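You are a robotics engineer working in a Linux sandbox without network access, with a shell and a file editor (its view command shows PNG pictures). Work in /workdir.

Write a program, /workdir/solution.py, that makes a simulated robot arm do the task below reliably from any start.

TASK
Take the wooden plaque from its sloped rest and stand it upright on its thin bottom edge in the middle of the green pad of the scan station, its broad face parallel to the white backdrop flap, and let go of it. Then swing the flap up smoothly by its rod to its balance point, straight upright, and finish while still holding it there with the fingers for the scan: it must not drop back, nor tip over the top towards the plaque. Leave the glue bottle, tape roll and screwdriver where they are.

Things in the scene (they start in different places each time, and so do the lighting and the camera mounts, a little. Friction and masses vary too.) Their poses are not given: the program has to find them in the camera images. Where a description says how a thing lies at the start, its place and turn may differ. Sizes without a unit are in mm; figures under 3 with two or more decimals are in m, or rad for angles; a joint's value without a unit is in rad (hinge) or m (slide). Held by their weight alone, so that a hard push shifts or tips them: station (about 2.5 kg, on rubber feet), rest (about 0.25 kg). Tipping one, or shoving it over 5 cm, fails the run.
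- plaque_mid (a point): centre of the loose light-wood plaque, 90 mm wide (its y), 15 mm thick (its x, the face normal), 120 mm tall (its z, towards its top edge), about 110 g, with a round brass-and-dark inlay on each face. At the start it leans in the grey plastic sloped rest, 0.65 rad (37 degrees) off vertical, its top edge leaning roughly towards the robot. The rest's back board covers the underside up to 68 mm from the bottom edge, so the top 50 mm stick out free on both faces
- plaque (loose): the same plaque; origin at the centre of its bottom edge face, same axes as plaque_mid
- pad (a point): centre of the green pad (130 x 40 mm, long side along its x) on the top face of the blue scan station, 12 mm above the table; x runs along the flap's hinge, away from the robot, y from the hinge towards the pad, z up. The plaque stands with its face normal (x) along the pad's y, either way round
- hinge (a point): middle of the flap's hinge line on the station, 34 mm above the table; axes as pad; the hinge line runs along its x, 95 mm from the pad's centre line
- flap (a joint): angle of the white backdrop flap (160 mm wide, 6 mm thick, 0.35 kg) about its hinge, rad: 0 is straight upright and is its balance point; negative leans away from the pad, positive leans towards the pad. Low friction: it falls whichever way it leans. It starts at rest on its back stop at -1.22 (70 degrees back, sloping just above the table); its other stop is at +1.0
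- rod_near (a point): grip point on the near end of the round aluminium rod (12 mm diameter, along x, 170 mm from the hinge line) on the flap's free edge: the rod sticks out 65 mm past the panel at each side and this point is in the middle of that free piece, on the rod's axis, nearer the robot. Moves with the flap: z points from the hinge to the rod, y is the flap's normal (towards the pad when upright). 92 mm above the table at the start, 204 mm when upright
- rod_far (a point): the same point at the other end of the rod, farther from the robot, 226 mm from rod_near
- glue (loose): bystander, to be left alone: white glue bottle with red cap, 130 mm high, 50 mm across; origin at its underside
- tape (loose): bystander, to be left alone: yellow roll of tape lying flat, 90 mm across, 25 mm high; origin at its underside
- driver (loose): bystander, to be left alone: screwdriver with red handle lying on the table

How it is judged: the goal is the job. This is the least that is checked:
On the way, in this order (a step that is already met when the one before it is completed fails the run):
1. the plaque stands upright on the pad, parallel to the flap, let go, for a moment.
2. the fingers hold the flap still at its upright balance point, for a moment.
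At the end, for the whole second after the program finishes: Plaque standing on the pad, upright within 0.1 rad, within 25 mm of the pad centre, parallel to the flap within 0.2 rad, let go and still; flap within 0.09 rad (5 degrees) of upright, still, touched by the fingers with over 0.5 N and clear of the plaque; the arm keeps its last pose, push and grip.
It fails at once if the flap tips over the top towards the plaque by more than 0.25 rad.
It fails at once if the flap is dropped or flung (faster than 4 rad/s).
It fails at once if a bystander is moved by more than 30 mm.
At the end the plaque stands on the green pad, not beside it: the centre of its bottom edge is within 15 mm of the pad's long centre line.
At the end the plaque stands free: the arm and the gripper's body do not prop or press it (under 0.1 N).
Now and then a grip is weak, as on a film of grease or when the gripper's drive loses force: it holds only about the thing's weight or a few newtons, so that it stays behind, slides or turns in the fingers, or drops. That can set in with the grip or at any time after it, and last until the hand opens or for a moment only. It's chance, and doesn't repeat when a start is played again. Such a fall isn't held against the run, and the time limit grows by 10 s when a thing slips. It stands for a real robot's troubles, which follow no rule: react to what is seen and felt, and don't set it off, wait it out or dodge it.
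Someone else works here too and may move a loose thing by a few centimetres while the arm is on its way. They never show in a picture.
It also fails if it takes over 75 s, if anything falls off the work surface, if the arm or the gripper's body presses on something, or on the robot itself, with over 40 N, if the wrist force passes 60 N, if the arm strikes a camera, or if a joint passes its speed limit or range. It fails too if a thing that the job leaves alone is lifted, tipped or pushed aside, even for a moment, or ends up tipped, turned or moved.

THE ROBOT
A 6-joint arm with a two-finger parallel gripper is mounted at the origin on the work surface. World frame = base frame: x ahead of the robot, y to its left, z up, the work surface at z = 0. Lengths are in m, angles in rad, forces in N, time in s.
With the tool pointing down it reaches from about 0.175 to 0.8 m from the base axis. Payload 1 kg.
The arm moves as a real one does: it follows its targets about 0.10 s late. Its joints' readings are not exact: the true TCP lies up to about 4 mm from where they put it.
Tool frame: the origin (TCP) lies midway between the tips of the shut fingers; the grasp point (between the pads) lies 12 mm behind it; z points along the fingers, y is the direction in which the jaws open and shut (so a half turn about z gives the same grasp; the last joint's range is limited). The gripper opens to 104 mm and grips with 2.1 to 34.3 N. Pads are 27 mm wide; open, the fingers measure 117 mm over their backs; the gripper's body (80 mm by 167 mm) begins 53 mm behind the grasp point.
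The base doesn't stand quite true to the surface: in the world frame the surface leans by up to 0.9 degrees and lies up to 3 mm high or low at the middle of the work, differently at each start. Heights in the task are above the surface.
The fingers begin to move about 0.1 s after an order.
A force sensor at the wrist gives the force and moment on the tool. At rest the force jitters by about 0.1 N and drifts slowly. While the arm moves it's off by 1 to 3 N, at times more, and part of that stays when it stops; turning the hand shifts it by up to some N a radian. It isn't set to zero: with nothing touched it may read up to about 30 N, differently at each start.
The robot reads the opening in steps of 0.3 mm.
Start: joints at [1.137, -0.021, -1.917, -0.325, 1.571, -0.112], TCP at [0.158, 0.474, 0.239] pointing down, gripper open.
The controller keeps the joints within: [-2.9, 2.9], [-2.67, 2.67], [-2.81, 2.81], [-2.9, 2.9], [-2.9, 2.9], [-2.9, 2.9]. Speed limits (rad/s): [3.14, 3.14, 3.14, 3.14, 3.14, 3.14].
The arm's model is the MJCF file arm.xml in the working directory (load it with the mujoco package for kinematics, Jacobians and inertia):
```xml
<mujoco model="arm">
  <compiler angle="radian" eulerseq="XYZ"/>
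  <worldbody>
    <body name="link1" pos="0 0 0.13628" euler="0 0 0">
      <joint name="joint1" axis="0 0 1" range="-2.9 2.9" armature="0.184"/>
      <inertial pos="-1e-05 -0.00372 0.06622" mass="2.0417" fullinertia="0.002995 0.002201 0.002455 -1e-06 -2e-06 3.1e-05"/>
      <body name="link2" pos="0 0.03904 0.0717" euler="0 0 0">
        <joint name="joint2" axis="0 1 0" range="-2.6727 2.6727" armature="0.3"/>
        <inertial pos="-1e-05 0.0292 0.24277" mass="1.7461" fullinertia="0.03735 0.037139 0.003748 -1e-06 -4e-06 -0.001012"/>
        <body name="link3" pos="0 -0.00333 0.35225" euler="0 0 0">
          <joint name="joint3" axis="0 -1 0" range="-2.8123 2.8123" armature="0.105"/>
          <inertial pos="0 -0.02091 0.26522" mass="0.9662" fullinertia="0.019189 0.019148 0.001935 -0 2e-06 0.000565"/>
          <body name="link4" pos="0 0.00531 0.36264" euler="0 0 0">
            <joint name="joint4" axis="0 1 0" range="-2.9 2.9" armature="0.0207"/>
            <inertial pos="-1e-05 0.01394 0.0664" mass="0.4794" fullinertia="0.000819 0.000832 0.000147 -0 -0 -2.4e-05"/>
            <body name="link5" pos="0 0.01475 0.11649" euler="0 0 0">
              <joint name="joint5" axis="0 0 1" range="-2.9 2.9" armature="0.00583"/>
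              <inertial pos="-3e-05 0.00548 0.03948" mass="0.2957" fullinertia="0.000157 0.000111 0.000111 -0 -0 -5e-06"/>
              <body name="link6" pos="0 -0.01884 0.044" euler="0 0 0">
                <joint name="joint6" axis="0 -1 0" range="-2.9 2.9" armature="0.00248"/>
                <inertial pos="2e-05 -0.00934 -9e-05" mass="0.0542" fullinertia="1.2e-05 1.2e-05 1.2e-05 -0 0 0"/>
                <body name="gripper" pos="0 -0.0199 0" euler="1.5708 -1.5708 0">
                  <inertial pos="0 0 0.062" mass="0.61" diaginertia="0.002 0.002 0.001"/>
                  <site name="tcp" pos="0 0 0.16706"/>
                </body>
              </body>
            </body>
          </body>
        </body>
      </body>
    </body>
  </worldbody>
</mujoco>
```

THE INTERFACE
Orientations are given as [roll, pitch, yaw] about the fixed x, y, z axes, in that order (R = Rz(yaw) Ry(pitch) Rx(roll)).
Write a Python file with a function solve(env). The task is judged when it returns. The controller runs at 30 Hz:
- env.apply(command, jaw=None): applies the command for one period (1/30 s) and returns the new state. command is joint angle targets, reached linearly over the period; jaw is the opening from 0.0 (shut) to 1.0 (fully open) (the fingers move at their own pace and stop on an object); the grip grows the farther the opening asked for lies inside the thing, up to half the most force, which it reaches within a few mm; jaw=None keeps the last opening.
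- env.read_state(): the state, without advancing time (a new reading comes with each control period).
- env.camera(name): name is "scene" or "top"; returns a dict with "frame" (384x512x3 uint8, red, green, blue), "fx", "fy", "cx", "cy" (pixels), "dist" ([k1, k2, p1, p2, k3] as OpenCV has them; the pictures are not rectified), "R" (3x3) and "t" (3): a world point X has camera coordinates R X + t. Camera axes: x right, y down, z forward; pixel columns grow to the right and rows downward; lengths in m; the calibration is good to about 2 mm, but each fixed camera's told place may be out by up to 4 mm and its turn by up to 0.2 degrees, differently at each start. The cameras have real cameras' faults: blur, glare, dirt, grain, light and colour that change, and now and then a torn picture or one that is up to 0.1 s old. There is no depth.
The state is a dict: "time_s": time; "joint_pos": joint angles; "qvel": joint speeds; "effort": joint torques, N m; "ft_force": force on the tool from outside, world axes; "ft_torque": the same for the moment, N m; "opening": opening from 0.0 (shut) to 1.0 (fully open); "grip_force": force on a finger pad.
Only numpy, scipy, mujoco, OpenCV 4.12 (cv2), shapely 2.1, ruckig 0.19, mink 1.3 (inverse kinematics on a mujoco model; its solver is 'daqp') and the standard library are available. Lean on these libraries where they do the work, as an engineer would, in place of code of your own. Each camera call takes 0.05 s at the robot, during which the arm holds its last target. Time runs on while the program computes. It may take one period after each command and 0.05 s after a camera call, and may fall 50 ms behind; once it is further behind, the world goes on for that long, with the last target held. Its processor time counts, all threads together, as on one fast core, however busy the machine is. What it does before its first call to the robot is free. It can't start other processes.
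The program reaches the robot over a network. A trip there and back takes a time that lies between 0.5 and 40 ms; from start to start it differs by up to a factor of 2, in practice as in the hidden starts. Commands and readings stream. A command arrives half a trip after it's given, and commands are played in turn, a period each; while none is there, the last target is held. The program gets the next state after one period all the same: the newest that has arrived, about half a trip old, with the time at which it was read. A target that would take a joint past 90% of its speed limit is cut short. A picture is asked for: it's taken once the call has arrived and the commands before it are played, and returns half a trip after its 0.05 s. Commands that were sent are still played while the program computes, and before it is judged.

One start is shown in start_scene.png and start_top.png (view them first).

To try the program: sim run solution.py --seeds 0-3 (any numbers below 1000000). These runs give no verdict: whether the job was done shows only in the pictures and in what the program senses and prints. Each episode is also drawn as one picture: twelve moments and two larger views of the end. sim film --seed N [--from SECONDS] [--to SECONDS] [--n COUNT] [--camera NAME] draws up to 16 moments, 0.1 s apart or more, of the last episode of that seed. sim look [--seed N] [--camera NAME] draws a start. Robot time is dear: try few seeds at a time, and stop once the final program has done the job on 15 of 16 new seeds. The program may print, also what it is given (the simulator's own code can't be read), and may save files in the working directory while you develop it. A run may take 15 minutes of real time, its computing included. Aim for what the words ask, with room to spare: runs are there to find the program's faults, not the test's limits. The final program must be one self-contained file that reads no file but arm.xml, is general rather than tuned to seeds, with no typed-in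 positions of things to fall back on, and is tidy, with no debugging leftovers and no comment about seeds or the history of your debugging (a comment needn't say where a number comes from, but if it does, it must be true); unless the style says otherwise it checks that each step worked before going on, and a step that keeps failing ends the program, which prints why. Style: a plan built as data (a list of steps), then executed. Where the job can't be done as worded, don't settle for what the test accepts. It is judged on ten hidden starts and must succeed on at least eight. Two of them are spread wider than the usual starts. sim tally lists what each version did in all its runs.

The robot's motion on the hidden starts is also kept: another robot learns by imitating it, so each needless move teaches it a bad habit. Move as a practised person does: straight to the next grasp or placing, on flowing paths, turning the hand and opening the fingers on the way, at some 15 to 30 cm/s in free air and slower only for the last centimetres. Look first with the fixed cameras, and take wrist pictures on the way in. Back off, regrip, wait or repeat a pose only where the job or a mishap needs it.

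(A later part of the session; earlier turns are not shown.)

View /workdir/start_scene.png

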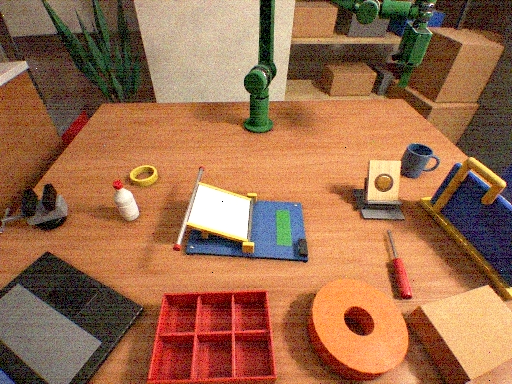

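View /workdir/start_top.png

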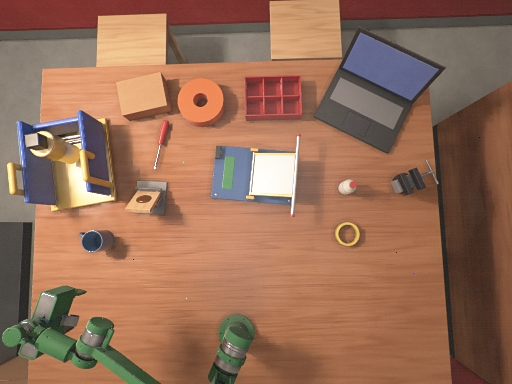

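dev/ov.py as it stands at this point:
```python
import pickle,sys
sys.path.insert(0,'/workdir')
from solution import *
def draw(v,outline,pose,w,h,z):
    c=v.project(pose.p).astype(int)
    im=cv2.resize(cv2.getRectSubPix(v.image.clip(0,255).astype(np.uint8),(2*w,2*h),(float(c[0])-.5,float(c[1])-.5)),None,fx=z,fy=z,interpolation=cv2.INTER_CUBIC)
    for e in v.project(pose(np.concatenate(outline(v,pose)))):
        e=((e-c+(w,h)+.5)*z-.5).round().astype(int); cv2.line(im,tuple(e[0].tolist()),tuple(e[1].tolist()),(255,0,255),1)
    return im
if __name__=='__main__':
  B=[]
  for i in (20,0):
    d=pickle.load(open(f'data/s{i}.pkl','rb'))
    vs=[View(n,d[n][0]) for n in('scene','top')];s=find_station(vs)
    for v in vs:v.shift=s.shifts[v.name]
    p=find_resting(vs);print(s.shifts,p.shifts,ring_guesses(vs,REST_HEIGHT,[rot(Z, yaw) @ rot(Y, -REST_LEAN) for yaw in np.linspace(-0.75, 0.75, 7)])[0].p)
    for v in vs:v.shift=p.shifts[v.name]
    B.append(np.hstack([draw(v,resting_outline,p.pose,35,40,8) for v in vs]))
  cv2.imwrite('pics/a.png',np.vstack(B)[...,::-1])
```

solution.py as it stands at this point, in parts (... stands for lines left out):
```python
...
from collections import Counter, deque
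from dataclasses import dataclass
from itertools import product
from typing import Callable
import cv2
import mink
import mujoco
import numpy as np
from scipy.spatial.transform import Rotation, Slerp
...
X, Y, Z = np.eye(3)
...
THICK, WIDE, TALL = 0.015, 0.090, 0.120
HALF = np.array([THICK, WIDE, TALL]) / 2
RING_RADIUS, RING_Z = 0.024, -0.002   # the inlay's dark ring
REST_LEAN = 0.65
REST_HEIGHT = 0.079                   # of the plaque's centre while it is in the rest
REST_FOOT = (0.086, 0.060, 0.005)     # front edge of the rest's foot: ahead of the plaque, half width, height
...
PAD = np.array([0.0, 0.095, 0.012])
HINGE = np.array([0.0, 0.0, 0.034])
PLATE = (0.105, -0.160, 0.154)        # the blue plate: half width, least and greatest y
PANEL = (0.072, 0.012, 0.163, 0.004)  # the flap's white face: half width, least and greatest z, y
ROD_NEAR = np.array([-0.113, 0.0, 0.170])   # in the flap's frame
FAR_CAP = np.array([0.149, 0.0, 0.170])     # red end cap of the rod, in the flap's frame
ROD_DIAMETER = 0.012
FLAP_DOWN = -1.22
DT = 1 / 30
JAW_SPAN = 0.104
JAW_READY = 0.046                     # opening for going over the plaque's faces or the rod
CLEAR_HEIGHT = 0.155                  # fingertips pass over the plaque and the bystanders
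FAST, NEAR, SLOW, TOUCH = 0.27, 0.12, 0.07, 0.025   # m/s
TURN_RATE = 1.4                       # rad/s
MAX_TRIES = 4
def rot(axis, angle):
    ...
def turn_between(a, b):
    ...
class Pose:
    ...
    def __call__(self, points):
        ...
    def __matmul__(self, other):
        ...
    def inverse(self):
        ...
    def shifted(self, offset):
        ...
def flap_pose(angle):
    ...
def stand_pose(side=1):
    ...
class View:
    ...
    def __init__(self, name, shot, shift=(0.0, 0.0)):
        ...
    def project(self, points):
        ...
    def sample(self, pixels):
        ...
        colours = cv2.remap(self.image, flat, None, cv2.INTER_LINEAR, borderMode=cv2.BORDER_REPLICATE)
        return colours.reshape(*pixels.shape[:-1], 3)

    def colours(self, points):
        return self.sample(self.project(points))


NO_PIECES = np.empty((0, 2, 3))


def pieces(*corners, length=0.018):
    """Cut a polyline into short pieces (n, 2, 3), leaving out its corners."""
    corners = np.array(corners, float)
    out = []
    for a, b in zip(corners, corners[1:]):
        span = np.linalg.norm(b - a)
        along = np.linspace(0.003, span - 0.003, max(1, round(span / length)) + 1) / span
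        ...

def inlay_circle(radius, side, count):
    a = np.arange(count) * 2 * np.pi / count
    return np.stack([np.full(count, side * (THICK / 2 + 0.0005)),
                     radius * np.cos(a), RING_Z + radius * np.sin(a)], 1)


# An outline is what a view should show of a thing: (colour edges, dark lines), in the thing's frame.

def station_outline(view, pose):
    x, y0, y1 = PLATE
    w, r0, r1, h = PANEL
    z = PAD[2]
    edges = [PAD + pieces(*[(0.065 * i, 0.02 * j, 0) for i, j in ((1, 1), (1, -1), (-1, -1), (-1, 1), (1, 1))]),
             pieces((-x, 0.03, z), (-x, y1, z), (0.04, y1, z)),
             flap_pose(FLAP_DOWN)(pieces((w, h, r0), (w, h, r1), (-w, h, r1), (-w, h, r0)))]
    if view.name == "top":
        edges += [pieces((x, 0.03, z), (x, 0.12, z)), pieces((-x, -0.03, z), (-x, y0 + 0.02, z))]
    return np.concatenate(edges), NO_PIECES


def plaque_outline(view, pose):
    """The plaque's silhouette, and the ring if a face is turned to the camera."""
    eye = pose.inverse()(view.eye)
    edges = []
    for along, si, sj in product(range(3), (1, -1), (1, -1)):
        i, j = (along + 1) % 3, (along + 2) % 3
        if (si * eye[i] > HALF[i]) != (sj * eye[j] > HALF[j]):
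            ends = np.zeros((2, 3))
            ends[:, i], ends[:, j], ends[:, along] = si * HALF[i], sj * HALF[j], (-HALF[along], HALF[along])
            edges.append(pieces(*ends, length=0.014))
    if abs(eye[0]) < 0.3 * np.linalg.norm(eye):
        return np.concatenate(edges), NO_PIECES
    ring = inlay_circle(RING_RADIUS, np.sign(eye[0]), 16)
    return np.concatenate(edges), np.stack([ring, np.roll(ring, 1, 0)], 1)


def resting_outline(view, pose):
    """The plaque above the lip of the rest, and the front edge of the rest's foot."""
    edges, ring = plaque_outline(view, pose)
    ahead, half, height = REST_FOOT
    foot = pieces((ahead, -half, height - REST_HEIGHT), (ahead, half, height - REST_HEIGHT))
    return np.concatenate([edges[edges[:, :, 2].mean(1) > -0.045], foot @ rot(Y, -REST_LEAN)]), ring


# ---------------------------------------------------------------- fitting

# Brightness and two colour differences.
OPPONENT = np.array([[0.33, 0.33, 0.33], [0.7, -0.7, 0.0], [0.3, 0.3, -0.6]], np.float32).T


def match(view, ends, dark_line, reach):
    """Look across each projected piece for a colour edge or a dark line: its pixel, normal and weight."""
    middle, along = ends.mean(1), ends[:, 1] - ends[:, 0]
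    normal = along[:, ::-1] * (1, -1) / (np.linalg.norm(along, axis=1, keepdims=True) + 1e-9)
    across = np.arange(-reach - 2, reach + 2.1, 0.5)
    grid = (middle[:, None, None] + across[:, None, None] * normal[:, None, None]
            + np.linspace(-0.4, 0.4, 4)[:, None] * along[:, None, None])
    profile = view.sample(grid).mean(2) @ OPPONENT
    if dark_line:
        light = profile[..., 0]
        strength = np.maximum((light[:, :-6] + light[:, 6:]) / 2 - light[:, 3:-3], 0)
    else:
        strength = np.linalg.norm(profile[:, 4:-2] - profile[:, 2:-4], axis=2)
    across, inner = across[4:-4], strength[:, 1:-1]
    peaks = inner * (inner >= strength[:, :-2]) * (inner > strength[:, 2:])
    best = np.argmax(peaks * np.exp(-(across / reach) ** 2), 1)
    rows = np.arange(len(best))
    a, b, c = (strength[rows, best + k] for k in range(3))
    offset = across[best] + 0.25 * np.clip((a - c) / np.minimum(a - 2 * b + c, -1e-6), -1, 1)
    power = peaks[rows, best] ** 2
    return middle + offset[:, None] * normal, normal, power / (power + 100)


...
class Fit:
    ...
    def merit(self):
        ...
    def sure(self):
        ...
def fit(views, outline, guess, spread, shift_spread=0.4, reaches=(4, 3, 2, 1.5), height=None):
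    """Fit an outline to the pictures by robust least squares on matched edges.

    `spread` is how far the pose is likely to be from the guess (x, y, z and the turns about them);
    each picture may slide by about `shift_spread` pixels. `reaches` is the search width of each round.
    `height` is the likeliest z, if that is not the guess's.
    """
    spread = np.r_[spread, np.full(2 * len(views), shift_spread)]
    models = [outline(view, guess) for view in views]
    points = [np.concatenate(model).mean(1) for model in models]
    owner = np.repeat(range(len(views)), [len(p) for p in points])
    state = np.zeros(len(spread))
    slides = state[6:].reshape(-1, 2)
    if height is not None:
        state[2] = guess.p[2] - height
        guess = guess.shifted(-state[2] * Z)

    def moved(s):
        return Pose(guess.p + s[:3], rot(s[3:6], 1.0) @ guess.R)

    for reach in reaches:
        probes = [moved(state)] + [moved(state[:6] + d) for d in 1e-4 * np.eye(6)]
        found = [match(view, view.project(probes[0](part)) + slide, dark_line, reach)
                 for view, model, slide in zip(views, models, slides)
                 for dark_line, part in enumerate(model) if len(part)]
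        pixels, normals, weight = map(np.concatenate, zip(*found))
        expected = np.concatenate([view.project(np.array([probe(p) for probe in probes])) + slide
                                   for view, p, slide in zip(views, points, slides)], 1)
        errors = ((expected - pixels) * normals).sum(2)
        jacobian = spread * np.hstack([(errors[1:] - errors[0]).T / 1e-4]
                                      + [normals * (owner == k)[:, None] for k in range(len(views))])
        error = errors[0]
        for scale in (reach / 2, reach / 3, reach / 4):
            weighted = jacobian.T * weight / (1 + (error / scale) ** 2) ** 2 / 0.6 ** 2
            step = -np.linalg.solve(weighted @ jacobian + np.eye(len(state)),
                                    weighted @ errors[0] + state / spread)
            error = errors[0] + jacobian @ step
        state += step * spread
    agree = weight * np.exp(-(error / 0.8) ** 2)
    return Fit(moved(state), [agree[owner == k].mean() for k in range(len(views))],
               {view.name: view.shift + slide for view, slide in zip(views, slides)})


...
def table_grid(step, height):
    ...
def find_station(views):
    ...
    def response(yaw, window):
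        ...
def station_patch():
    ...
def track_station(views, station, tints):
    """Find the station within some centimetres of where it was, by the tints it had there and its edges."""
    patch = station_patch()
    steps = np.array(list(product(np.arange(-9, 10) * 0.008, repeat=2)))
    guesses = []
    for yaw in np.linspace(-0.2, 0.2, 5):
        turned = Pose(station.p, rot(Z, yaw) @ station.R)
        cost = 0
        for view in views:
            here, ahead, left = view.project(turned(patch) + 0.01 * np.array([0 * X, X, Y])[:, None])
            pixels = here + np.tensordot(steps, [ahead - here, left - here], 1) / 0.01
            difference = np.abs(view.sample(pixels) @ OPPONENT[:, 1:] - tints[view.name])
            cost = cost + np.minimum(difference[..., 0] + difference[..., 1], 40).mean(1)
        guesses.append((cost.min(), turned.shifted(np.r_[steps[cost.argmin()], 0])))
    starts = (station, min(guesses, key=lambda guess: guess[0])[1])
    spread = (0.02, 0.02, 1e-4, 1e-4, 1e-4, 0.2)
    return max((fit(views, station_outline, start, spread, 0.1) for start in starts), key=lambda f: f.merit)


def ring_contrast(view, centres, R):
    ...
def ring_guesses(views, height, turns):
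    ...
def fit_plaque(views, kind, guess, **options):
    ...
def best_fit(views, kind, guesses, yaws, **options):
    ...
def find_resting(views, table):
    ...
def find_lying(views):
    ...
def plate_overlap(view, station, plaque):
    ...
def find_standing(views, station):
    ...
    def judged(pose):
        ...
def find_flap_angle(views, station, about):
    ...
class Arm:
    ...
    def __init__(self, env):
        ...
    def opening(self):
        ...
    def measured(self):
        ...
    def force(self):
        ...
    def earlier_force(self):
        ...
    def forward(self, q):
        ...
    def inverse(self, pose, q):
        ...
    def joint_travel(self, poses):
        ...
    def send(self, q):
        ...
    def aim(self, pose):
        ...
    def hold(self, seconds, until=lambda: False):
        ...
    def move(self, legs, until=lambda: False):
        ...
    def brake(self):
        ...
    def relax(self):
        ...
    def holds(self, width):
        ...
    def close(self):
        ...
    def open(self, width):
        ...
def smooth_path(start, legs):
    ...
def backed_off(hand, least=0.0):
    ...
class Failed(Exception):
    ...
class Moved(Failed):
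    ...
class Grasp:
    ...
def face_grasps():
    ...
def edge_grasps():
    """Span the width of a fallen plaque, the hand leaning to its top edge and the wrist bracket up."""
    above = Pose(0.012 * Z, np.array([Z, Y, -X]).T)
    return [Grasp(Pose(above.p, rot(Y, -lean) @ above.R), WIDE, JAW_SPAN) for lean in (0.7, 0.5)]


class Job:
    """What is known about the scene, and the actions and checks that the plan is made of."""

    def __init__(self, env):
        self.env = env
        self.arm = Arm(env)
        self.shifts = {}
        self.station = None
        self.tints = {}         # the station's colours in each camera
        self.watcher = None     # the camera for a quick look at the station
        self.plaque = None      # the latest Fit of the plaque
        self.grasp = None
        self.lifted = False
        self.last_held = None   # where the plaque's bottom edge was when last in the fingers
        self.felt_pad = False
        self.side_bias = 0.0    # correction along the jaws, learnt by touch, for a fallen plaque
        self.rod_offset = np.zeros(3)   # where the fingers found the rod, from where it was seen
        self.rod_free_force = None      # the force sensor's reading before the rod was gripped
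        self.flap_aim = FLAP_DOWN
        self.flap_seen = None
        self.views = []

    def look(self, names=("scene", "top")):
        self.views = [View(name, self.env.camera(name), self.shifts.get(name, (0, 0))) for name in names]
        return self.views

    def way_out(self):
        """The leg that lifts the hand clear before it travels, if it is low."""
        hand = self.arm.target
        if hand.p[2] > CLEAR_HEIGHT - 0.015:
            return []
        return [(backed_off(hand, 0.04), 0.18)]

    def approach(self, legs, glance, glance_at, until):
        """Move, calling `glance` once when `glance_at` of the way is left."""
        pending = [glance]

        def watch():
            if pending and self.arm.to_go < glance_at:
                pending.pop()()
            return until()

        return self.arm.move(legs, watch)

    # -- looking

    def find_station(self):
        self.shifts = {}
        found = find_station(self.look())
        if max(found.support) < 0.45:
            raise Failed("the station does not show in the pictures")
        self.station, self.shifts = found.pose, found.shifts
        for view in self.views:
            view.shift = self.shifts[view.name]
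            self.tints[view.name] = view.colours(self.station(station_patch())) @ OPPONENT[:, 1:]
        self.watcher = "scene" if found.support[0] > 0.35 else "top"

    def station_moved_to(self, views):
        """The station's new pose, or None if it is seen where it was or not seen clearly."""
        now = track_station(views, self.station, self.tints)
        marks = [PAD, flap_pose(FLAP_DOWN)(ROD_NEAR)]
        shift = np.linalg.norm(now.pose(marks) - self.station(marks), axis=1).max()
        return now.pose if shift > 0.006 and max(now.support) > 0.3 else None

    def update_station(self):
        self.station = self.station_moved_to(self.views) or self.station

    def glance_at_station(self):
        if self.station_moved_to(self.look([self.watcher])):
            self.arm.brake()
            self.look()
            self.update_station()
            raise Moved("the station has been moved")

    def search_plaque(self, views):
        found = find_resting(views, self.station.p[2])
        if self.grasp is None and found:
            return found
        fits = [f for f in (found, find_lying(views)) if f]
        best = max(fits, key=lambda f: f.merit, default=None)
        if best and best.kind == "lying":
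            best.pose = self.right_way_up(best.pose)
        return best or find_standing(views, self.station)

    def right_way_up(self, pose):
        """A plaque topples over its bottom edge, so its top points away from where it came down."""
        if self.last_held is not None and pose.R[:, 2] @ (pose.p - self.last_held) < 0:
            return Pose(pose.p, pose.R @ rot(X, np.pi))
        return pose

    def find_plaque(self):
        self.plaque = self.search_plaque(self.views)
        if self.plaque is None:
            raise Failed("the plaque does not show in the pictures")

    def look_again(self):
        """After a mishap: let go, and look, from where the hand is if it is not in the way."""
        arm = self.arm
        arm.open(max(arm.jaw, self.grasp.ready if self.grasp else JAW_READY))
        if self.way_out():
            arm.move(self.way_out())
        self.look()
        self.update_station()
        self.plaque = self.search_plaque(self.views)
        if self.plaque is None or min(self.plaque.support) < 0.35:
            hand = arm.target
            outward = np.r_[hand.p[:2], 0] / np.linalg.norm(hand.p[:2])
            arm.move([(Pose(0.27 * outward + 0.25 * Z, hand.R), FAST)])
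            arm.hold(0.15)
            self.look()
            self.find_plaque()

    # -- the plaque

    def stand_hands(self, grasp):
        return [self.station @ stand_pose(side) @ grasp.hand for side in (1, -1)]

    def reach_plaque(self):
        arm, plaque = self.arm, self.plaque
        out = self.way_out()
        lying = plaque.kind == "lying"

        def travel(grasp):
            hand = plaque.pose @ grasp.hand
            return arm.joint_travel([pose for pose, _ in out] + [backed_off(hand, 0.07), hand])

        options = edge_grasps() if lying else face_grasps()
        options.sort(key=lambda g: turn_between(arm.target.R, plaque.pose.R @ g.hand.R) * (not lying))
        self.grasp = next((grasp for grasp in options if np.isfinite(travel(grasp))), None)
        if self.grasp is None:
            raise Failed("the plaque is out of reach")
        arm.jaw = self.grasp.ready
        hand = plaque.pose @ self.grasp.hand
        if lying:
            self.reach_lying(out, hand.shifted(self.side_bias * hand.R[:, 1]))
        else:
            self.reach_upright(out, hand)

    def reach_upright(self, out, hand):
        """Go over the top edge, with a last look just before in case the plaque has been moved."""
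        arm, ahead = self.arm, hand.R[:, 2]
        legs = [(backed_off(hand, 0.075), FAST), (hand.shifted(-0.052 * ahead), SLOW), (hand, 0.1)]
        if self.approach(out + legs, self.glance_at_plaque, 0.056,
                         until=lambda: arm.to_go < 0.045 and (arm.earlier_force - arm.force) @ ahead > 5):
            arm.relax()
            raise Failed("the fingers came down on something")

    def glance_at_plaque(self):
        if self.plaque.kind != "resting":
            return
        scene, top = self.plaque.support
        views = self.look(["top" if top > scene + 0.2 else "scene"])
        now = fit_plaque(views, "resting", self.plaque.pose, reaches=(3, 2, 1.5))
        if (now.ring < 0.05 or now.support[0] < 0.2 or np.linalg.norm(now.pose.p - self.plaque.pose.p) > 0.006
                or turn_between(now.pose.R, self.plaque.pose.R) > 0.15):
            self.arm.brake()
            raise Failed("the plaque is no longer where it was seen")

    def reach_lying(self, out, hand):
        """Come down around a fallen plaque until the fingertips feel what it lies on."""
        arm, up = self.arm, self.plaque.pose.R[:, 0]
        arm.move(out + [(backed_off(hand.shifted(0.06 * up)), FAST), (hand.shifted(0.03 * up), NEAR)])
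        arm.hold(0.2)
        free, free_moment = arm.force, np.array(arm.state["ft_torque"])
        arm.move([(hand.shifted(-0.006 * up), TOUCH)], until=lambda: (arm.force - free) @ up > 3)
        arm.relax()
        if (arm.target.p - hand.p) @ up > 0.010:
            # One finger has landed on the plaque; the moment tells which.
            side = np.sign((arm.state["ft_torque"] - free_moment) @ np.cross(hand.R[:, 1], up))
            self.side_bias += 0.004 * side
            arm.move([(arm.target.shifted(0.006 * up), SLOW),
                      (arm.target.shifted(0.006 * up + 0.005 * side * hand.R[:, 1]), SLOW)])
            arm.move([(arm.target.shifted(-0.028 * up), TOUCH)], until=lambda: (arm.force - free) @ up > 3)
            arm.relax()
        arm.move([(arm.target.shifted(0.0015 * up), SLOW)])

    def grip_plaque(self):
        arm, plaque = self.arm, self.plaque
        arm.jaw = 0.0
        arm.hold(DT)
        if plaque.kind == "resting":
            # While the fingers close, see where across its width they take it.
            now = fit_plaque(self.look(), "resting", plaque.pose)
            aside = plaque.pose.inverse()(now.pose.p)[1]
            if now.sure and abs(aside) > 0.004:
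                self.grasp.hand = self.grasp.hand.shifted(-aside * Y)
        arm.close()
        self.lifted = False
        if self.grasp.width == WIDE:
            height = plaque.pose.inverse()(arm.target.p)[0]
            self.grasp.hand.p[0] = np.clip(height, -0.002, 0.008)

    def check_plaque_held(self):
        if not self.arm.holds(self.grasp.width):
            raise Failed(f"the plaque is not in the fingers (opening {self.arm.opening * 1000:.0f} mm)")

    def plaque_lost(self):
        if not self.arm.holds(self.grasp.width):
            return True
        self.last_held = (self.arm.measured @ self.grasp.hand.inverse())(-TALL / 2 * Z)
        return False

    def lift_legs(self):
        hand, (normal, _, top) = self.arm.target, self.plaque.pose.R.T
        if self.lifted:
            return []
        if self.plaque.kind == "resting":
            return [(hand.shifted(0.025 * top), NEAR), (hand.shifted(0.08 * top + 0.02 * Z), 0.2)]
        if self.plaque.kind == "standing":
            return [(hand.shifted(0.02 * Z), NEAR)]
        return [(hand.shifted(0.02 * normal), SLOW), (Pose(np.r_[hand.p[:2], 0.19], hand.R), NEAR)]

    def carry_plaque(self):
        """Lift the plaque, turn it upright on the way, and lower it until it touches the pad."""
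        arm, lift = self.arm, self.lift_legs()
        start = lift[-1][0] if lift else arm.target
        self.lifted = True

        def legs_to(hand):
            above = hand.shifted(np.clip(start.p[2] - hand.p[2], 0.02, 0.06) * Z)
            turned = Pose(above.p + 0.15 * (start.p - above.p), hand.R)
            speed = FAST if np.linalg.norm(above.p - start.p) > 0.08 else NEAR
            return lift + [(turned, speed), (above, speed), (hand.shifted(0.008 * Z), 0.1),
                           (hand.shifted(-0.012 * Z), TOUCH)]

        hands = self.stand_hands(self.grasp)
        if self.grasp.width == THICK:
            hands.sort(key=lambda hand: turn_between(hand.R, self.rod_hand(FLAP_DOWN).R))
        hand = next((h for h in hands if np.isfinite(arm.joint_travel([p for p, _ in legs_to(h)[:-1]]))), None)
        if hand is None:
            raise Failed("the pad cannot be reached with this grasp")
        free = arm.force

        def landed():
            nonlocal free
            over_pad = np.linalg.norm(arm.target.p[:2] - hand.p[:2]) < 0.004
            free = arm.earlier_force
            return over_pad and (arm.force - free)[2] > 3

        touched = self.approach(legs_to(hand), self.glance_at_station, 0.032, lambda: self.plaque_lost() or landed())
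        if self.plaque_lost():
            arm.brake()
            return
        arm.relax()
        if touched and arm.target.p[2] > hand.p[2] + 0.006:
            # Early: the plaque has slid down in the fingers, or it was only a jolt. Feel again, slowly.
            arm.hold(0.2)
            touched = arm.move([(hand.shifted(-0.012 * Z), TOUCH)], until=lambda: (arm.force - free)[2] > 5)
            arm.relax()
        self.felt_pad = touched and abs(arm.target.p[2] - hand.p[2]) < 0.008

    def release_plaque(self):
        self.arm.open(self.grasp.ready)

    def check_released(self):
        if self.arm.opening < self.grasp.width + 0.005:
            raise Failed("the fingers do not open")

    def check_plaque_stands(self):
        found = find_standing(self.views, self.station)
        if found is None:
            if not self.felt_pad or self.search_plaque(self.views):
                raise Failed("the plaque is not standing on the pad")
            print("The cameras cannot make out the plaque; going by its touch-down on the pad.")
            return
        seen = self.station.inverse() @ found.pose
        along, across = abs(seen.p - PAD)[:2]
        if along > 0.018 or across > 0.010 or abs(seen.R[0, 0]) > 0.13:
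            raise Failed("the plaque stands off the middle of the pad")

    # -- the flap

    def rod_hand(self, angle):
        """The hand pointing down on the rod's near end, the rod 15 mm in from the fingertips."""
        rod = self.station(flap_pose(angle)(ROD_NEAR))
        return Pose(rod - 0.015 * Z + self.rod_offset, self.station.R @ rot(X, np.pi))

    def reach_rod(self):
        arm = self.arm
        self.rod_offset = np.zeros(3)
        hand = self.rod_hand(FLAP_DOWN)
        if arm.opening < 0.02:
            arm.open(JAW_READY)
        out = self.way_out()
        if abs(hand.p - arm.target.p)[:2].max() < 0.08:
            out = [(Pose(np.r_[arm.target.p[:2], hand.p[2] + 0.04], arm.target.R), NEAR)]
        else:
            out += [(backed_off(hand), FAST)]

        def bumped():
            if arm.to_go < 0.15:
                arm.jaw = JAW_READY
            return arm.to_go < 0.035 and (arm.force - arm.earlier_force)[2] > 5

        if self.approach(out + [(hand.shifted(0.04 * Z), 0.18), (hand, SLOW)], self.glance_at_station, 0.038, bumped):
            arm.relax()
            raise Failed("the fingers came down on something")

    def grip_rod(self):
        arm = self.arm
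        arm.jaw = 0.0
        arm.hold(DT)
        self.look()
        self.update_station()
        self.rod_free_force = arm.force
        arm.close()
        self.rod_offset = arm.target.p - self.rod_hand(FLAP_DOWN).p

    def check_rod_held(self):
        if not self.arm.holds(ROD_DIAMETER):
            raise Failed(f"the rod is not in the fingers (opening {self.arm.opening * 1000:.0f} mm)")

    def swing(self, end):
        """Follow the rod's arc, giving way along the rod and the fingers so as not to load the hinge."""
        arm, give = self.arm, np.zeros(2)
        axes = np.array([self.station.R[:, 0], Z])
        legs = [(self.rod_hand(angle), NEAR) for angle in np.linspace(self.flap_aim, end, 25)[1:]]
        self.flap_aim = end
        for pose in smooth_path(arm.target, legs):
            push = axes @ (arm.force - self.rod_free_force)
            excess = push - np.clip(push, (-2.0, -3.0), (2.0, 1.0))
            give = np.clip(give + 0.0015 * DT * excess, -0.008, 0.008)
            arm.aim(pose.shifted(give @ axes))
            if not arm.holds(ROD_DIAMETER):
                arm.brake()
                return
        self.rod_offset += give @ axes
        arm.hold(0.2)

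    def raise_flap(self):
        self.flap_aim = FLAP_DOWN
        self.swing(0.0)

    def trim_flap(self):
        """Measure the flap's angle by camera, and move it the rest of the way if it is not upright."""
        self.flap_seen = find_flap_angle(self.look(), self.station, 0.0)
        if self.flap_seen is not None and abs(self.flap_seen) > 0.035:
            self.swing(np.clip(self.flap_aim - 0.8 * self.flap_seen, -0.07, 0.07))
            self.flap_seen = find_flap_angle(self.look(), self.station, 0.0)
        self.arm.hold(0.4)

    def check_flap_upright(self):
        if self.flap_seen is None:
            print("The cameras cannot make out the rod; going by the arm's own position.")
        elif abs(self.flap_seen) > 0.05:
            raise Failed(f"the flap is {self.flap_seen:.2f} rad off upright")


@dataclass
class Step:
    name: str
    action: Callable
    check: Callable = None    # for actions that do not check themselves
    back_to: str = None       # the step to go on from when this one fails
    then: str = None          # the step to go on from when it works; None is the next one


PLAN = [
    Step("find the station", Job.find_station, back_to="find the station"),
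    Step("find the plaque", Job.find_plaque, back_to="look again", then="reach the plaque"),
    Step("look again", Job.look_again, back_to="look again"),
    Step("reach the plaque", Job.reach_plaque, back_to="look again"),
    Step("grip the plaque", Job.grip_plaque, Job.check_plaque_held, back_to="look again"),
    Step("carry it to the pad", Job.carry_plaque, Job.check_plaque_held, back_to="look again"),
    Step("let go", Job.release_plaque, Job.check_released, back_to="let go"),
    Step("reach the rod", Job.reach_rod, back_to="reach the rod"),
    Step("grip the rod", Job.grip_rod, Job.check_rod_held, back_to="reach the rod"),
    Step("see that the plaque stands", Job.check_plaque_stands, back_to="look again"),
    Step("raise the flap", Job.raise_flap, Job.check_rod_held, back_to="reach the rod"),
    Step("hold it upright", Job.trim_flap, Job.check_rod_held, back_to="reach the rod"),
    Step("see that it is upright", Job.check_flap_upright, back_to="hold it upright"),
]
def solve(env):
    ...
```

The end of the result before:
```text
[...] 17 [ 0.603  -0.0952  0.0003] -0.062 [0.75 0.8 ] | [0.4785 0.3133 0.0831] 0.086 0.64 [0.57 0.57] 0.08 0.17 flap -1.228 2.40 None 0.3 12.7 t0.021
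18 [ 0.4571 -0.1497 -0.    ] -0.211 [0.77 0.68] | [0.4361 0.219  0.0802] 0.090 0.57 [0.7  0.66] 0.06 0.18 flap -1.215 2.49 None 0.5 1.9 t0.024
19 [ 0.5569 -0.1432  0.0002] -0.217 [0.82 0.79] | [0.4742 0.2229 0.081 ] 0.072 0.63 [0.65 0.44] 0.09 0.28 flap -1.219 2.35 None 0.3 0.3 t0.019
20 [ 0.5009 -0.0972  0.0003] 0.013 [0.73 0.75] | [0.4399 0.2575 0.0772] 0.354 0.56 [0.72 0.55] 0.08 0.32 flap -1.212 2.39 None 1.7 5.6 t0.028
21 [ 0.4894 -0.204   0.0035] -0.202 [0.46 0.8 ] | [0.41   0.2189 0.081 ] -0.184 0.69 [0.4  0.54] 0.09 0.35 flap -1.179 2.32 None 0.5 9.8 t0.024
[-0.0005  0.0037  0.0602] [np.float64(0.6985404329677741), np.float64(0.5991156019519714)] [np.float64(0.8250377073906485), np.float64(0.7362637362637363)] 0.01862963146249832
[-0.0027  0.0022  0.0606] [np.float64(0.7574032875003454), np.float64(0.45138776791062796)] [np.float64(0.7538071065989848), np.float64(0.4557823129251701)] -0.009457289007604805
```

```bash
cd /workdir; export OMP_NUM_THREADS=1 OPENBLAS_NUM_THREADS=1; python - <<'E'
s=open('solution.py').read()
s=s.replace("for yaw in np.linspace(-0.2, 0.2, 5):","for yaw in np.linspace(-0.21, 0.21, 7):")
s=s.replace("""    return max((fit(views, station_outline, start, spread, 0.1) for start in starts), key=lambda f: f.merit)""","""    best = max((fit(views, station_outline, start, spread, 0.1) for start in starts), key=lambda f: f.merit)
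    return max(best, fit(views, station_outline, best.pose, spread, 0.1, (6, 4, 3, 1.5)), key=lambda f: f.merit)""")
open('solution.py','w').write(s)
E
python dev/t.py | awk '{print $1,$(NF-2),$(NF-1),$NF}' | head -16 | xargs; rm data/r*; sim run dev/h.py --seeds 20,11,30,31,32,33
```

```text
0 0.4 0.4 t0.049 1 0.4 0.6 t0.030 2 0.5 0.5 t0.042 3 1.4 4.9 t0.050 10 0.5 0.5 t0.047 11 0.2 0.2 t0.048 12 0.2 0.3 t0.044 13 0.1 0.1 t0.045 14 0.5 0.5 t0.043 15 0.6 0.6 t0.041 16 0.2 0.2 t0.039 17 0.3 12.6 t0.039 18 0.5 0.6 t0.039 19 0.3 0.3 t0.033 20 1.7 6.4 t0.050 21 0.5 0.5 t0.047
seed 20: ran (17.05 s, 0.42 s of it while the program computed)
  peaks (forces smoothed over 0.04 s; joint_speed as a share of its limit): {'wrist_N': 8.41, 'joint_speed': 0.52}; upsets: ['station was moved 26 mm at 5.0 s']
  printed:
    find the plaque resting [0.44  0.257 0.077] [-0.566 -0.205  0.799] [0.72 0.55] 0.56
    'carry it to the pad': the station has been moved. Going on from 'carry it to the pad'.
    'carry it to the pad': the station has been moved. Going on from 'carry it to the pad'.
    'carry it to the pad': the station has been moved. Going on from 'carry it to the pad'.
    'reach the rod': the station has been moved. Going on from 'reach the rod'.
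    'reach the rod': the station has been moved. Going on from 'reach the rod'.
    Done: the plaque stands on the pad and the flap is held upright.
    0.0 0.2 0.4 2.9 3.3 6.4 7.3 7.8 8.4 8.7 10.9 11.5 12.6 12.9 12.9 15.2 15.8
    stand (array([-0.003,  0.001,  0.059]), np.float64(-0.025)) felt True flap 0.003956914893679425 aim 0.0 off [0.    0.002 0.004] F [ 5.202 -1.307  0.206]
    WEAK [(4.7, 11.5)]
    data/r13830.pkl
seed 11: ran (13.77 s, 0.23 s of it while the program computed)
  peaks (forces smoothed over 0.04 s; joint_speed as a share of its limit): {'wrist_N': 7.62, 'joint_speed': 0.49}
  printed:
    find the plaque resting [0.436 0.212 0.075] [-0.588  0.124  0.8  ] [0.67 0.6 ] 0.61
    Done: the plaque stands on the pad and the flap is held upright.
    0.0 0.1 0.3 2.9 3.3 6.5 6.7 9.3 9.6 9.6 12.0 12.5
    stand (array([0.001, 0.   , 0.06 ]), np.float64(0.015)) felt True flap 0.002901480542727071 aim 0.0 off [ 0.    -0.     0.004] F [ 4.837 -2.368  1.011]
    data/r13833.pkl
seed 30: ran (13.76 s, 0.37 s of it while the program computed)
  peaks (forces smoothed over 0.04 s; joint_speed as a share of its limit): {'wrist_N': 9.71, 'joint_speed': 0.37}
  printed:
    find the plaque resting [0.507 0.304 0.076] [-0.591  0.134  0.795] [0.66 0.59] 0.55
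    Done: the plaque stands on the pad and the flap is held upright.
    0.0 0.2 0.4 3.0 3.3 6.5 6.7 9.3 9.6 9.6 12.0 12.5
    stand (array([-0.002,  0.003,  0.06 ]), np.float64(0.019)) felt True flap 0.013687980051914787 aim 0.0 off [ 0.    -0.002  0.004] F [ 4.288 -1.112 -5.35 ]
    data/r13832.pkl
seed 31: ran (14.21 s, 0.33 s of it while the program computed)
  peaks (forces smoothed over 0.04 s; joint_speed as a share of its limit): {'wrist_N': 10.06, 'joint_speed': 0.43}; upsets: ['station was moved 18 mm at 4.8 s']
  printed:
    find the plaque resting [0.429 0.364 0.085] [-0.595  0.108  0.796] [0.63 0.62] 0.65
    'carry it to the pad': the station has been moved. Going on from 'carry it to the pad'.
    Done: the plaque stands on the pad and the flap is held upright.
    0.0 0.1 0.4 2.6 3.0 5.8 7.0 7.2 9.7 10.1 10.1 12.4 12.9
    stand (array([0.005, 0.001, 0.062]), np.float64(-0.008)) felt True flap -0.009365309266313003 aim 0.0 off [-0.001 -0.001  0.005] F [ 5.614 -1.36  -5.947]
    data/r13834.pkl
seed 32: ran (13.62 s, 0.33 s of it while the program computed)
  peaks (forces smoothed over 0.04 s; joint_speed as a share of its limit): {'wrist_N': 10.44, 'joint_speed': 0.49}
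  printed:
    find the plaque resting [0.469 0.357 0.084] [-0.595 -0.091  0.799] [0.6 0.5] 0.55
    Done: the plaque stands on the pad and the flap is held upright.
    0.0 0.2 0.3 2.7 3.0 6.2 6.4 9.0 9.3 9.5 11.8 12.3
    stand (array([-0.004,  0.004,  0.061]), np.float64(-0.022)) felt True flap 0.003605402823531884 aim 0.0 off [-0.    -0.004  0.005] F [ 3.851 -1.673 -4.764]
    data/r16480.pkl
seed 33: ran (14.69 s, 0.21 s of it while the program computed)
  peaks (forces smoothed over 0.04 s; joint_speed as a share of its limit): {'wrist_N': 8.43, 'joint_speed': 0.4}; upsets: ['station was moved 18 mm at 5.4 s']
  printed:
    find the plaque resting [0.521 0.325 0.08 ] [-0.594 -0.052  0.803] [0.58 0.58] 0.58
    'carry it to the pad': the station has been moved. Going on from 'carry it to the pad'.
    Done: the plaque stands on the pad and the flap is held upright.
    0.0 0.1 0.3 2.9 3.3 6.3 7.4 7.6 10.2 10.6 10.6 12.9 13.4
    stand (array([-0.   ,  0.003,  0.06 ]), np.float64(-0.012)) felt True flap -0.0014475955137215268 aim 0.0 off [ 0.003 -0.002  0.005] F [-3.926 -0.914  5.873]
    data/r16736.pkl
seed 11 drawn, picture: /workdir/pics/film_30_11.png
seed 20 drawn, picture: /workdir/pics/film_30_20.png
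seed 30 drawn, picture: /workdir/pics/film_30_30.png
seed 31 drawn, picture: /workdir/pics/film_30_31.png
seed 32 drawn, picture: /workdir/pics/film_30_32.png
seed 33 drawn, picture: /workdir/pics/film_30_33.png
6 run
```

```bash
cd /workdir; export OMP_NUM_THREADS=1 OPENBLAS_NUM_THREADS=1; cat > dev/ed.py <<'E'
s=open('/workdir/solution.py').read()
def rep(a,b,n=1):
    global s
    assert s.count(a)==n,(a,s.count(a)); s=s.replace(a,b)
def between(a,b,new):
    global s
    i=s.index(a);j=s.index(b,i);s=s[:i]+new+s[j:]
def save(): open('/workdir/solution.py','w').write(s)
E
cat > /tmp/e.py <<'E'
exec(open('/workdir/dev/ed.py').read())
rep("NO_PIECES = np.empty((0, 2, 3))\n\n\n","")
between("# An outline is what","def plaque_outline",'''# Detectors turn colour profiles, sampled every half pixel across pieces, into the strength of a feature.

# Brightness and two colour differences.
OPPONENT = np.array([[0.33, 0.33, 0.33], [0.7, -0.7, 0.0], [0.3, 0.3, -0.6]], np.float32).T


def any_edge(profile):
    return np.linalg.norm((profile[:, 4:-2] - profile[:, 2:-4]) @ OPPONENT, axis=2)


def dark_line(profile):
    light = profile.mean(2)
    return np.maximum((light[:, :-6] + light[:, 6:]) / 2 - light[:, 3:-3], 0)


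def edge_towards(*change):
    """An edge where red, green and blue change in this way on leaving an anticlockwise outline."""
    return lambda profile: np.maximum((profile[:, 2:-4] - profile[:, 4:-2]) @ np.float32(change), 0)


GREEN_TO_BLUE = edge_towards(0.0, -0.8, 0.8)
BLUE_TO_WOOD = edge_towards(0.8, 0.0, -0.6)
WHITE_TO_YELLOW = edge_towards(0.5, 0.3, -0.8)
WHITE_TO_GREY = edge_towards(-0.33, -0.33, -0.33)


# An outline is what a view should show of a thing: a list of (pieces in the thing's frame, detector).

def station_outline(view, pose):
    x, y0, y1 = PLATE
    w, r0, r1, h = PANEL
    z = PAD[2]
    flap = flap_pose(FLAP_DOWN)
    pad = PAD + pieces(*[(0.065 * i, 0.02 * j, 0) for i, j in ((1, 1), (-1, 1), (-1, -1), (1, -1), (1, 1))])
    plate = [pieces((0.04, y1, z), (-x, y1, z), (-x, 0.03, z))]
    if view.name == "top":
        plate += [pieces((x, 0.03, z), (x, 0.12, z)), pieces((-x, -0.03, z), (-x, y0 + 0.02, z))]
    rails = [pieces((-w, h, r0), (-w, h, r1)), pieces((w, h, r1), (w, h, r0))]
    return [(pad, GREEN_TO_BLUE), (np.concatenate(plate), BLUE_TO_WOOD),
            (flap(np.concatenate(rails)), WHITE_TO_YELLOW), (flap(pieces((-w, h, r1), (w, h, r1))), WHITE_TO_GREY)]


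''')
rep("        return np.concatenate(edges), NO_PIECES\n","        return [(np.concatenate(edges), any_edge)]\n")
rep("    return np.concatenate(edges), np.stack([ring, np.roll(ring, 1, 0)], 1)","    return [(np.concatenate(edges), any_edge), (np.stack([ring, np.roll(ring, 1, 0)], 1), dark_line)]")
rep("    edges, ring = plaque_outline(view, pose)","    (edges, _), *ring = plaque_outline(view, pose)")
rep("    return np.concatenate([edges[edges[:, :, 2].mean(1) > -0.045], foot @ rot(Y, -REST_LEAN)]), ring","    return [(np.concatenate([edges[edges[:, :, 2].mean(1) > -0.045], foot @ rot(Y, -REST_LEAN)]), any_edge), *ring]")
i=s.index("# ---------------------------------------------------------------- fitting");j=s.index("    middle, along =")
s=s[:i]+'''# ---------------------------------------------------------------- fitting

def match(view, ends, detector, reach):
    """Look across each projected piece for the detector's feature: its pixel, normal and weight."""
'''+s[j:]
between("    profile = view.sample(grid)","    across, inner","    strength = detector(view.sample(grid).mean(2))\n")
rep("points = [np.concatenate(model).mean(1) for model in models]","points = [np.concatenate([part.mean(1) for part, _ in model]) for model in models]")
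rep("+ slide, dark_line, reach)","+ slide, detector, reach)")
rep("for dark_line, part in enumerate(model) if len(part)]","for part, detector in model]")
rep("""        for pose in smooth_path(arm.target, legs):
            push""","""        path = smooth_path(arm.target, legs)
        for pose in path + 8 * path[-1:]:
            push""")
rep("        self.rod_offset += give @ axes\n        arm.hold(0.2)\n","        self.rod_offset += give @ axes\n")
save()
E
python /tmp/e.py; sed -i 's/np.concatenate(outline(v,pose))/np.concatenate([p for p,_ in outline(v,pose)])/' dev/ov.py; python dev/t.py
cat > dev/tr.py <<'E'
import pickle,glob,sys
sys.path.insert(0,'/workdir')
from solution import *
np.set_printoptions(precision=1,suppress=True)
for f in sorted(glob.glob('data/r*.pkl')):
    L,sh=pickle.load(open(f,'rb'))
    vs=[View(x[1],x[2]) for x in sh[:2]];s=find_station(vs);vs=[View(x[1],x[2],s.shifts[x[1]]) for x in sh[:2]]
    ti={v.name:v.colours(s.pose(station_patch()))@OPPONENT[:,1:] for v in vs};print(f,np.round(s.support,2)*10)
    m=np.array([PAD,flap_pose(FLAP_DOWN)(ROD_NEAR)])
    for tag,n,c,t in sh[2:-2]:
        if tag.startswith('grip the pl') or tag.startswith('reach the pl'):continue
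        r=track_station([View(n,c,s.shifts[n])],s.pose,ti);print('  ',tag[:13],n,(r.pose(m)-s.pose(m))[:,:2].ravel()*1e3,'%.2f'%r.support[0])
E
python dev/tr.py
```

```text
0 [ 0.5564 -0.1054  0.0037] -0.243 [0.77 0.71] | [0.503  0.3409 0.0884] 0.188 0.57 [0.62 0.55] 0.07 0.26 flap -1.220 2.30 None 0.5 0.5 t0.028
1 [ 0.5299 -0.121  -0.0009] 0.228 [0.87 0.82] | [0.4414 0.2143 0.0801] -0.020 0.71 [0.67 0.69] 0.06 0.16 flap -1.228 2.76 None 0.1 0.1 t0.026
2 [ 0.5246 -0.1127 -0.0012] -0.203 [0.86 0.83] | [0.482  0.3201 0.0817] -0.268 0.70 [0.58 0.69] 0.07 0.30 flap -1.221 2.66 None 0.5 0.6 t0.027
3 [ 0.4804 -0.0479 -0.0007] 0.041 [0.85 0.78] | [0.4047 0.3621 0.0779] -0.203 0.67 [0.57 0.67] 0.06 0.17 flap -1.213 2.57 None 0.8 0.9 t0.026
10 [ 0.5338 -0.1378  0.0007] -0.174 [0.87 0.86] | [0.4279 0.2518 0.0834] 0.244 0.65 [0.64 0.64] 0.06 0.16 flap -1.229 2.58 None 0.3 0.3 t0.026
11 [ 0.5079 -0.217  -0.0014] -0.236 [0.79 0.31] | [0.4359 0.2119 0.075 ] -0.206 0.61 [0.67 0.6 ] 0.07 0.14 flap -1.232 2.49 None 0.3 0.3 t0.026
12 [ 0.5851 -0.0733  0.0003] -0.164 [0.81 0.81] | [0.5218 0.2564 0.0782] -0.221 0.61 [0.76 0.69] 0.06 0.17 flap -1.209 2.68 None 0.1 0.1 t0.026
13 [ 0.5796 -0.1192  0.0009] -0.118 [0.89 0.65] | [0.4434 0.2788 0.0822] -0.286 0.61 [0.68 0.56] 0.06 0.24 flap -1.226 2.46 None 0.1 0.1 t0.027
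14 [ 0.5299 -0.1911  0.0016] 0.181 [0.88 0.84] | [0.4442 0.2137 0.0811] 0.175 0.64 [0.72 0.68] 0.07 0.21 flap -1.219 2.69 None 0.1 0.1 t0.026
15 [ 0.5876 -0.0874 -0.001 ] -0.226 [0.78 0.79] | [0.5071 0.2469 0.0821] -0.054 0.56 [0.65 0.57] 0.07 0.16 flap -1.214 2.34 None 0.2 0.3 t0.027
16 [ 0.5425 -0.0654  0.0003] -0.078 [0.66 0.79] | [0.4773 0.292  0.0796] 0.258 0.58 [0.69 0.63] 0.07 0.21 flap -1.203 2.48 None 0.1 0.1 t0.027
17 [ 0.6026 -0.0955  0.0002] -0.064 [0.81 0.86] | [0.4785 0.3134 0.0829] 0.087 0.63 [0.57 0.57] 0.07 0.16 flap -1.229 2.40 None 0.4 0.5 t0.027
18 [ 0.4565 -0.1499 -0.0003] -0.213 [0.74 0.79] | [0.4357 0.2192 0.0796] 0.091 0.57 [0.69 0.66] 0.07 0.17 flap -1.220 2.49 None 0.7 1.0 t0.027
19 [ 0.5562 -0.1432 -0.0004] -0.218 [0.84 0.79] | [0.4736 0.2234 0.0801] 0.080 0.63 [0.63 0.45] 0.07 0.26 flap -1.224 2.34 None 0.2 0.2 t0.031
20 [ 0.5009 -0.0975  0.0003] 0.012 [0.74 0.8 ] | [0.44   0.2574 0.0772] 0.353 0.56 [0.72 0.55] 0.07 0.21 flap -1.216 2.39 None 0.3 0.3 t0.027
21 [ 0.4891 -0.204   0.0033] -0.206 [0.41 0.83] | [0.4099 0.219  0.0806] -0.184 0.70 [0.4  0.54] 0.07 0.24 flap -1.178 2.34 None 1.4 1.5 t0.027
[-0.0004  0.0035  0.0602] [np.float64(0.6989174763731737), np.float64(0.5878445124512761)] [np.float64(0.8229954614220878), np.float64(0.7509433962264151)] 0.011554742747340436
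[-0.0026  0.0027  0.0605] [np.float64(0.7640456084438285), np.float64(0.4518864154439761)] [np.float64(0.7589743589743589), np.float64(0.45776566757493187)] -0.005513398164004068
data/r13830.pkl [7.4 8. ]
   carry it to t scene [-20.9  15.6 -20.7  15.5] 0.67
   carry it to t scene [-20.2  15.6 -20.6  15.7] 0.60
   carry it to t top [-21.4  16.5 -21.1  16.4] 0.55
   carry it to t scene [-20.8  15.6 -20.8  15.6] 0.62
   carry it to t scene [-21.1  15.8 -21.1  15.8] 0.63
   carry it to t top [-21.2  16.2 -21.1  16.2] 0.53
   carry it to t scene [-21.1  15.8 -21.2  15.8] 0.63
   carry it to t scene [-21.1  15.8 -21.2  15.8] 0.64
   carry it to t top [-21.2  16.2 -21.1  16.1] 0.53
   carry it to t scene [-21.   15.8 -21.3  15.9] 0.64
   reach the rod scene [-21.1  15.5 -20.9  15.4] 0.64
   reach the rod scene [-21.1  15.5 -21.   15.4] 0.64
   reach the rod top [-21.3  15.6 -21.3  15.6] 0.79
   reach the rod scene [-21.1  15.5 -20.8  15.4] 0.64
   reach the rod scene [-21.   15.5 -20.9  15.5] 0.65
   reach the rod top [-21.3  15.6 -21.3  15.6] 0.76
   reach the rod scene [-21.   15.5 -20.6  15.3] 0.64
   grip the rod scene [-20.9  15.5 -20.8  15.4] 0.64
   grip the rod top [-21.3  15.7 -21.3  15.7] 0.79
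data/r13832.pkl [8.2 8. ]
   carry it to t scene [-0.  -0.1 -0.5  0.1] 0.70
   reach the rod scene [-0.  -0.1 -0.3  0. ] 0.72
   grip the rod scene [-0.1 -0.2 -0.6  0. ] 0.73
   grip the rod top [-0.3  0.   0.3 -0.2] 0.75
data/r13833.pkl [7.9 3.1]
   carry it to t scene [ 0.2 -0.  -0.1  0.2] 0.70
   reach the rod scene [ 0.1 -0.1 -0.2  0.2] 0.67
   grip the rod scene [ 0.3 -0.1 -0.1  0.2] 0.67
   grip the rod top [-0.1  0.1  0.2 -0.1] 0.15
data/r13834.pkl [8.2 7.5]
   carry it to t scene [-1.7 18.1  0.4 17.1] 0.74
   carry it to t scene [-1.6 18.1  0.7 17.1] 0.74
   carry it to t top [ 0.7 19.7  0.3 19.8] 0.49
   carry it to t scene [-1.9 18.1  0.8 16.9] 0.72
   reach the rod scene [-0.8 18.2  0.1 17.8] 0.66
   grip the rod scene [-1.1 18.1  0.5 17.4] 0.66
   grip the rod top [ 0.6 18.4  0.8 18.4] 0.62
data/r16480.pkl [8.7 5.6]
   carry it to t scene [ 0.1  0.1 -0.4  0.4] 0.77
   reach the rod scene [-0.2 -0.  -0.3 -0. ] 0.77
   grip the rod scene [-0.3 -0.1 -0.  -0.2] 0.77
   grip the rod top [0.1 0.6 0.2 0.5] 0.40
data/r16736.pkl [8.7 8.6]
   carry it to t scene [18.7  3.  18.2  3.2] 0.78
   carry it to t scene [18.6  2.8 18.1  3.1] 0.75
   carry it to t top [18.   3.1 18.2  3. ] 0.52
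   carry it to t scene [18.6  2.8 18.1  3.1] 0.75
   reach the rod scene [18.6  2.8 18.3  3. ] 0.77
   grip the rod scene [18.6  2.8 18.4  2.9] 0.77
   grip the rod top [18.1  3.  18.5  2.7] 0.72
```

```bash
cd /workdir; rm data/r*; sim run dev/h.py --seeds 34-41 | grep -v drawn
```

```text
seed 34: ran (13.97 s, 0.31 s of it while the program computed)
  peaks (forces smoothed over 0.04 s; joint_speed as a share of its limit): {'wrist_N': 8.01, 'joint_speed': 0.51}
  printed:
    find the plaque resting [0.466 0.325 0.078] [-0.581 -0.18   0.794] [0.74 0.59] 0.61
    Done: the plaque stands on the pad and the flap is held upright.
    0.0 0.2 0.4 2.9 3.2 6.6 6.8 9.4 9.8 9.8 12.2 12.7
    stand (array([-0.002,  0.   ,  0.06 ]), np.float64(0.007)) felt True flap 0.001279200573916592 aim 0.0 off [ 0.003 -0.     0.004] F [ 1.818 -0.384  2.344]
    data/r22257.pkl
seed 35: ran (14.62 s, 0.37 s of it while the program computed)
  peaks (forces smoothed over 0.04 s; joint_speed as a share of its limit): {'wrist_N': 8.94, 'joint_speed': 0.6}; upsets: ['station was moved 22 mm at 4.7 s']
  printed:
    find the plaque resting [0.402 0.272 0.084] [-0.579 -0.176  0.796] [0.74 0.5 ] 0.56
    'carry it to the pad': the station has been moved. Going on from 'carry it to the pad'.
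    Done: the plaque stands on the pad and the flap is held upright.
    0.0 0.2 0.4 2.8 3.2 6.2 7.3 7.5 10.1 10.4 10.4 12.8 13.3
    stand (array([0.003, 0.   , 0.06 ]), np.float64(0.003)) felt True flap -0.0016970639885210206 aim 0.0 off [0.002 0.001 0.005] F [ 3.131 -0.876 -1.038]
    data/r22256.pkl
seed 36: ran (14.13 s, 0.38 s of it while the program computed)
  peaks (forces smoothed over 0.04 s; joint_speed as a share of its limit): {'wrist_N': 7.1, 'joint_speed': 0.44}
  printed:
    find the plaque resting [0.489 0.262 0.081] [-0.575 -0.16   0.802] [0.71 0.64] 0.55
    Done: the plaque stands on the pad and the flap is held upright.
    0.0 0.2 0.4 3.1 3.5 6.8 7.0 9.6 9.9 9.9 12.3 12.8
    stand (array([0.001, 0.004, 0.06 ]), np.float64(-0.024)) felt True flap 0.007044924232695055 aim 0.0 off [ 0.003 -0.002  0.005] F [ 2.683 -0.829  0.2  ]
    data/r22259.pkl
seed 37: ran (13.4 s, 0.41 s of it while the program computed)
  peaks (forces smoothed over 0.04 s; joint_speed as a share of its limit): {'wrist_N': 7.29, 'joint_speed': 0.41}
  printed:
    find the plaque resting [0.379 0.373 0.072] [-0.58   0.145  0.802] [0.67 0.62] 0.67
    Done: the plaque stands on the pad and the flap is held upright.
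    0.0 0.2 0.5 2.6 2.9 6.0 6.2 8.8 9.2 9.2 11.6 12.1
    stand (array([-0.001,  0.004,  0.06 ]), np.float64(-0.004)) felt True flap 0.0023503711744067386 aim 0.0 off [ 0.003 -0.002  0.005] F [-2.714 -0.875  3.729]
    data/r22258.pkl
seed 38: ran (14.7 s, 0.18 s of it while the program computed)
  peaks (forces smoothed over 0.04 s; joint_speed as a share of its limit): {'wrist_N': 7.12, 'joint_speed': 0.37}; upsets: ['station was moved 34 mm at 4.8 s']
  printed:
    find the plaque resting [0.549 0.343 0.077] [-0.606 -0.017  0.795] [0.64 0.6 ] 0.48
    'carry it to the pad': the station has been moved. Going on from 'carry it to the pad'.
    Done: the plaque stands on the pad and the flap is held upright.
    0.0 0.1 0.3 3.0 3.3 6.2 7.3 7.5 10.2 10.5 10.5 12.9 13.4
    stand (array([0.002, 0.   , 0.06 ]), np.float64(0.016)) felt True flap 0.003247983496392015 aim 0.0 off [0.001 0.    0.004] F [-0.409 -0.273  4.764]
    data/r24731.pkl
seed 39: ran (11.76 s, 3.55 s of it while the program computed)
  peaks (forces smoothed over 0.04 s; joint_speed as a share of its limit): {'wrist_N': 1.08, 'joint_speed': 0.45}
  printed:
    find the plaque resting [0.473 0.248 0.081] [-0.596  0.097  0.797] [0.58 0.54] 0.70
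    'reach the plaque': the plaque is no longer where it was seen. Going on from 'look again'.
    look again resting [0.473 0.248 0.081] [-0.596  0.092  0.797] [0.58 0.52] 0.69
    'reach the plaque': the plaque is no longer where it was seen. Going on from 'look again'.
    look again resting [0.473 0.248 0.081] [-0.595  0.096  0.798] [0.57 0.51] 0.70
    'reach the plaque': the plaque is no longer where it was seen. Going on from 'look again'.
    look again resting [0.473 0.248 0.081] [-0.596  0.093  0.798] [0.58 0.52] 0.70
    Giving up at 'reach the plaque': the plaque is no longer where it was seen.
    0.0 0.2 0.4 2.5 4.3 5.1 6.8 7.7 9.6
    unsupported operand type(s) for -: 'float' and 'NoneType'
    data/r24840.pkl
seed 40: ran (13.64 s, 0.32 s of it while the program computed)
  peaks (forces smoothed over 0.04 s; joint_speed as a share of its limit): {'wrist_N': 7.62, 'joint_speed': 0.47}
  printed:
    find the plaque resting [0.452 0.288 0.079] [-0.596  0.057  0.801] [0.68 0.57] 0.63
    Done: the plaque stands on the pad and the flap is held upright.
    0.0 0.2 0.4 2.9 3.2 6.3 6.5 9.1 9.4 9.4 11.8 12.3
    stand (array([-0.004,  0.004,  0.06 ]), np.float64(0.009)) felt True flap -0.001539181039289149 aim 0.0 off [ 0.002 -0.003  0.005] F [-6.386  0.365  3.819]
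    WEAK [(3.3, 9.2)]
    data/r24843.pkl
seed 41: ran (14.54 s, 0.36 s of it while the program computed)
  peaks (forces smoothed over 0.04 s; joint_speed as a share of its limit): {'wrist_N': 8.59, 'joint_speed': 0.45}; upsets: ['station was moved 15 mm at 4.9 s']
  printed:
    find the plaque resting [0.495 0.24  0.08 ] [-0.598 -0.049  0.8  ] [0.61 0.56] 0.51
    'carry it to the pad': the station has been moved. Going on from 'carry it to the pad'.
    Done: the plaque stands on the pad and the flap is held upright.
    0.0 0.1 0.4 3.0 3.4 6.3 7.2 7.4 10.0 10.3 10.3 12.7 13.2
    stand (array([-0.005,  0.005,  0.06 ]), np.float64(0.003)) felt True flap 0.014589696748246011 aim 0.0 off [ 0.001 -0.004  0.005] F [ 5.648 -0.061 -5.767]
    data/r24898.pkl
8 run
```

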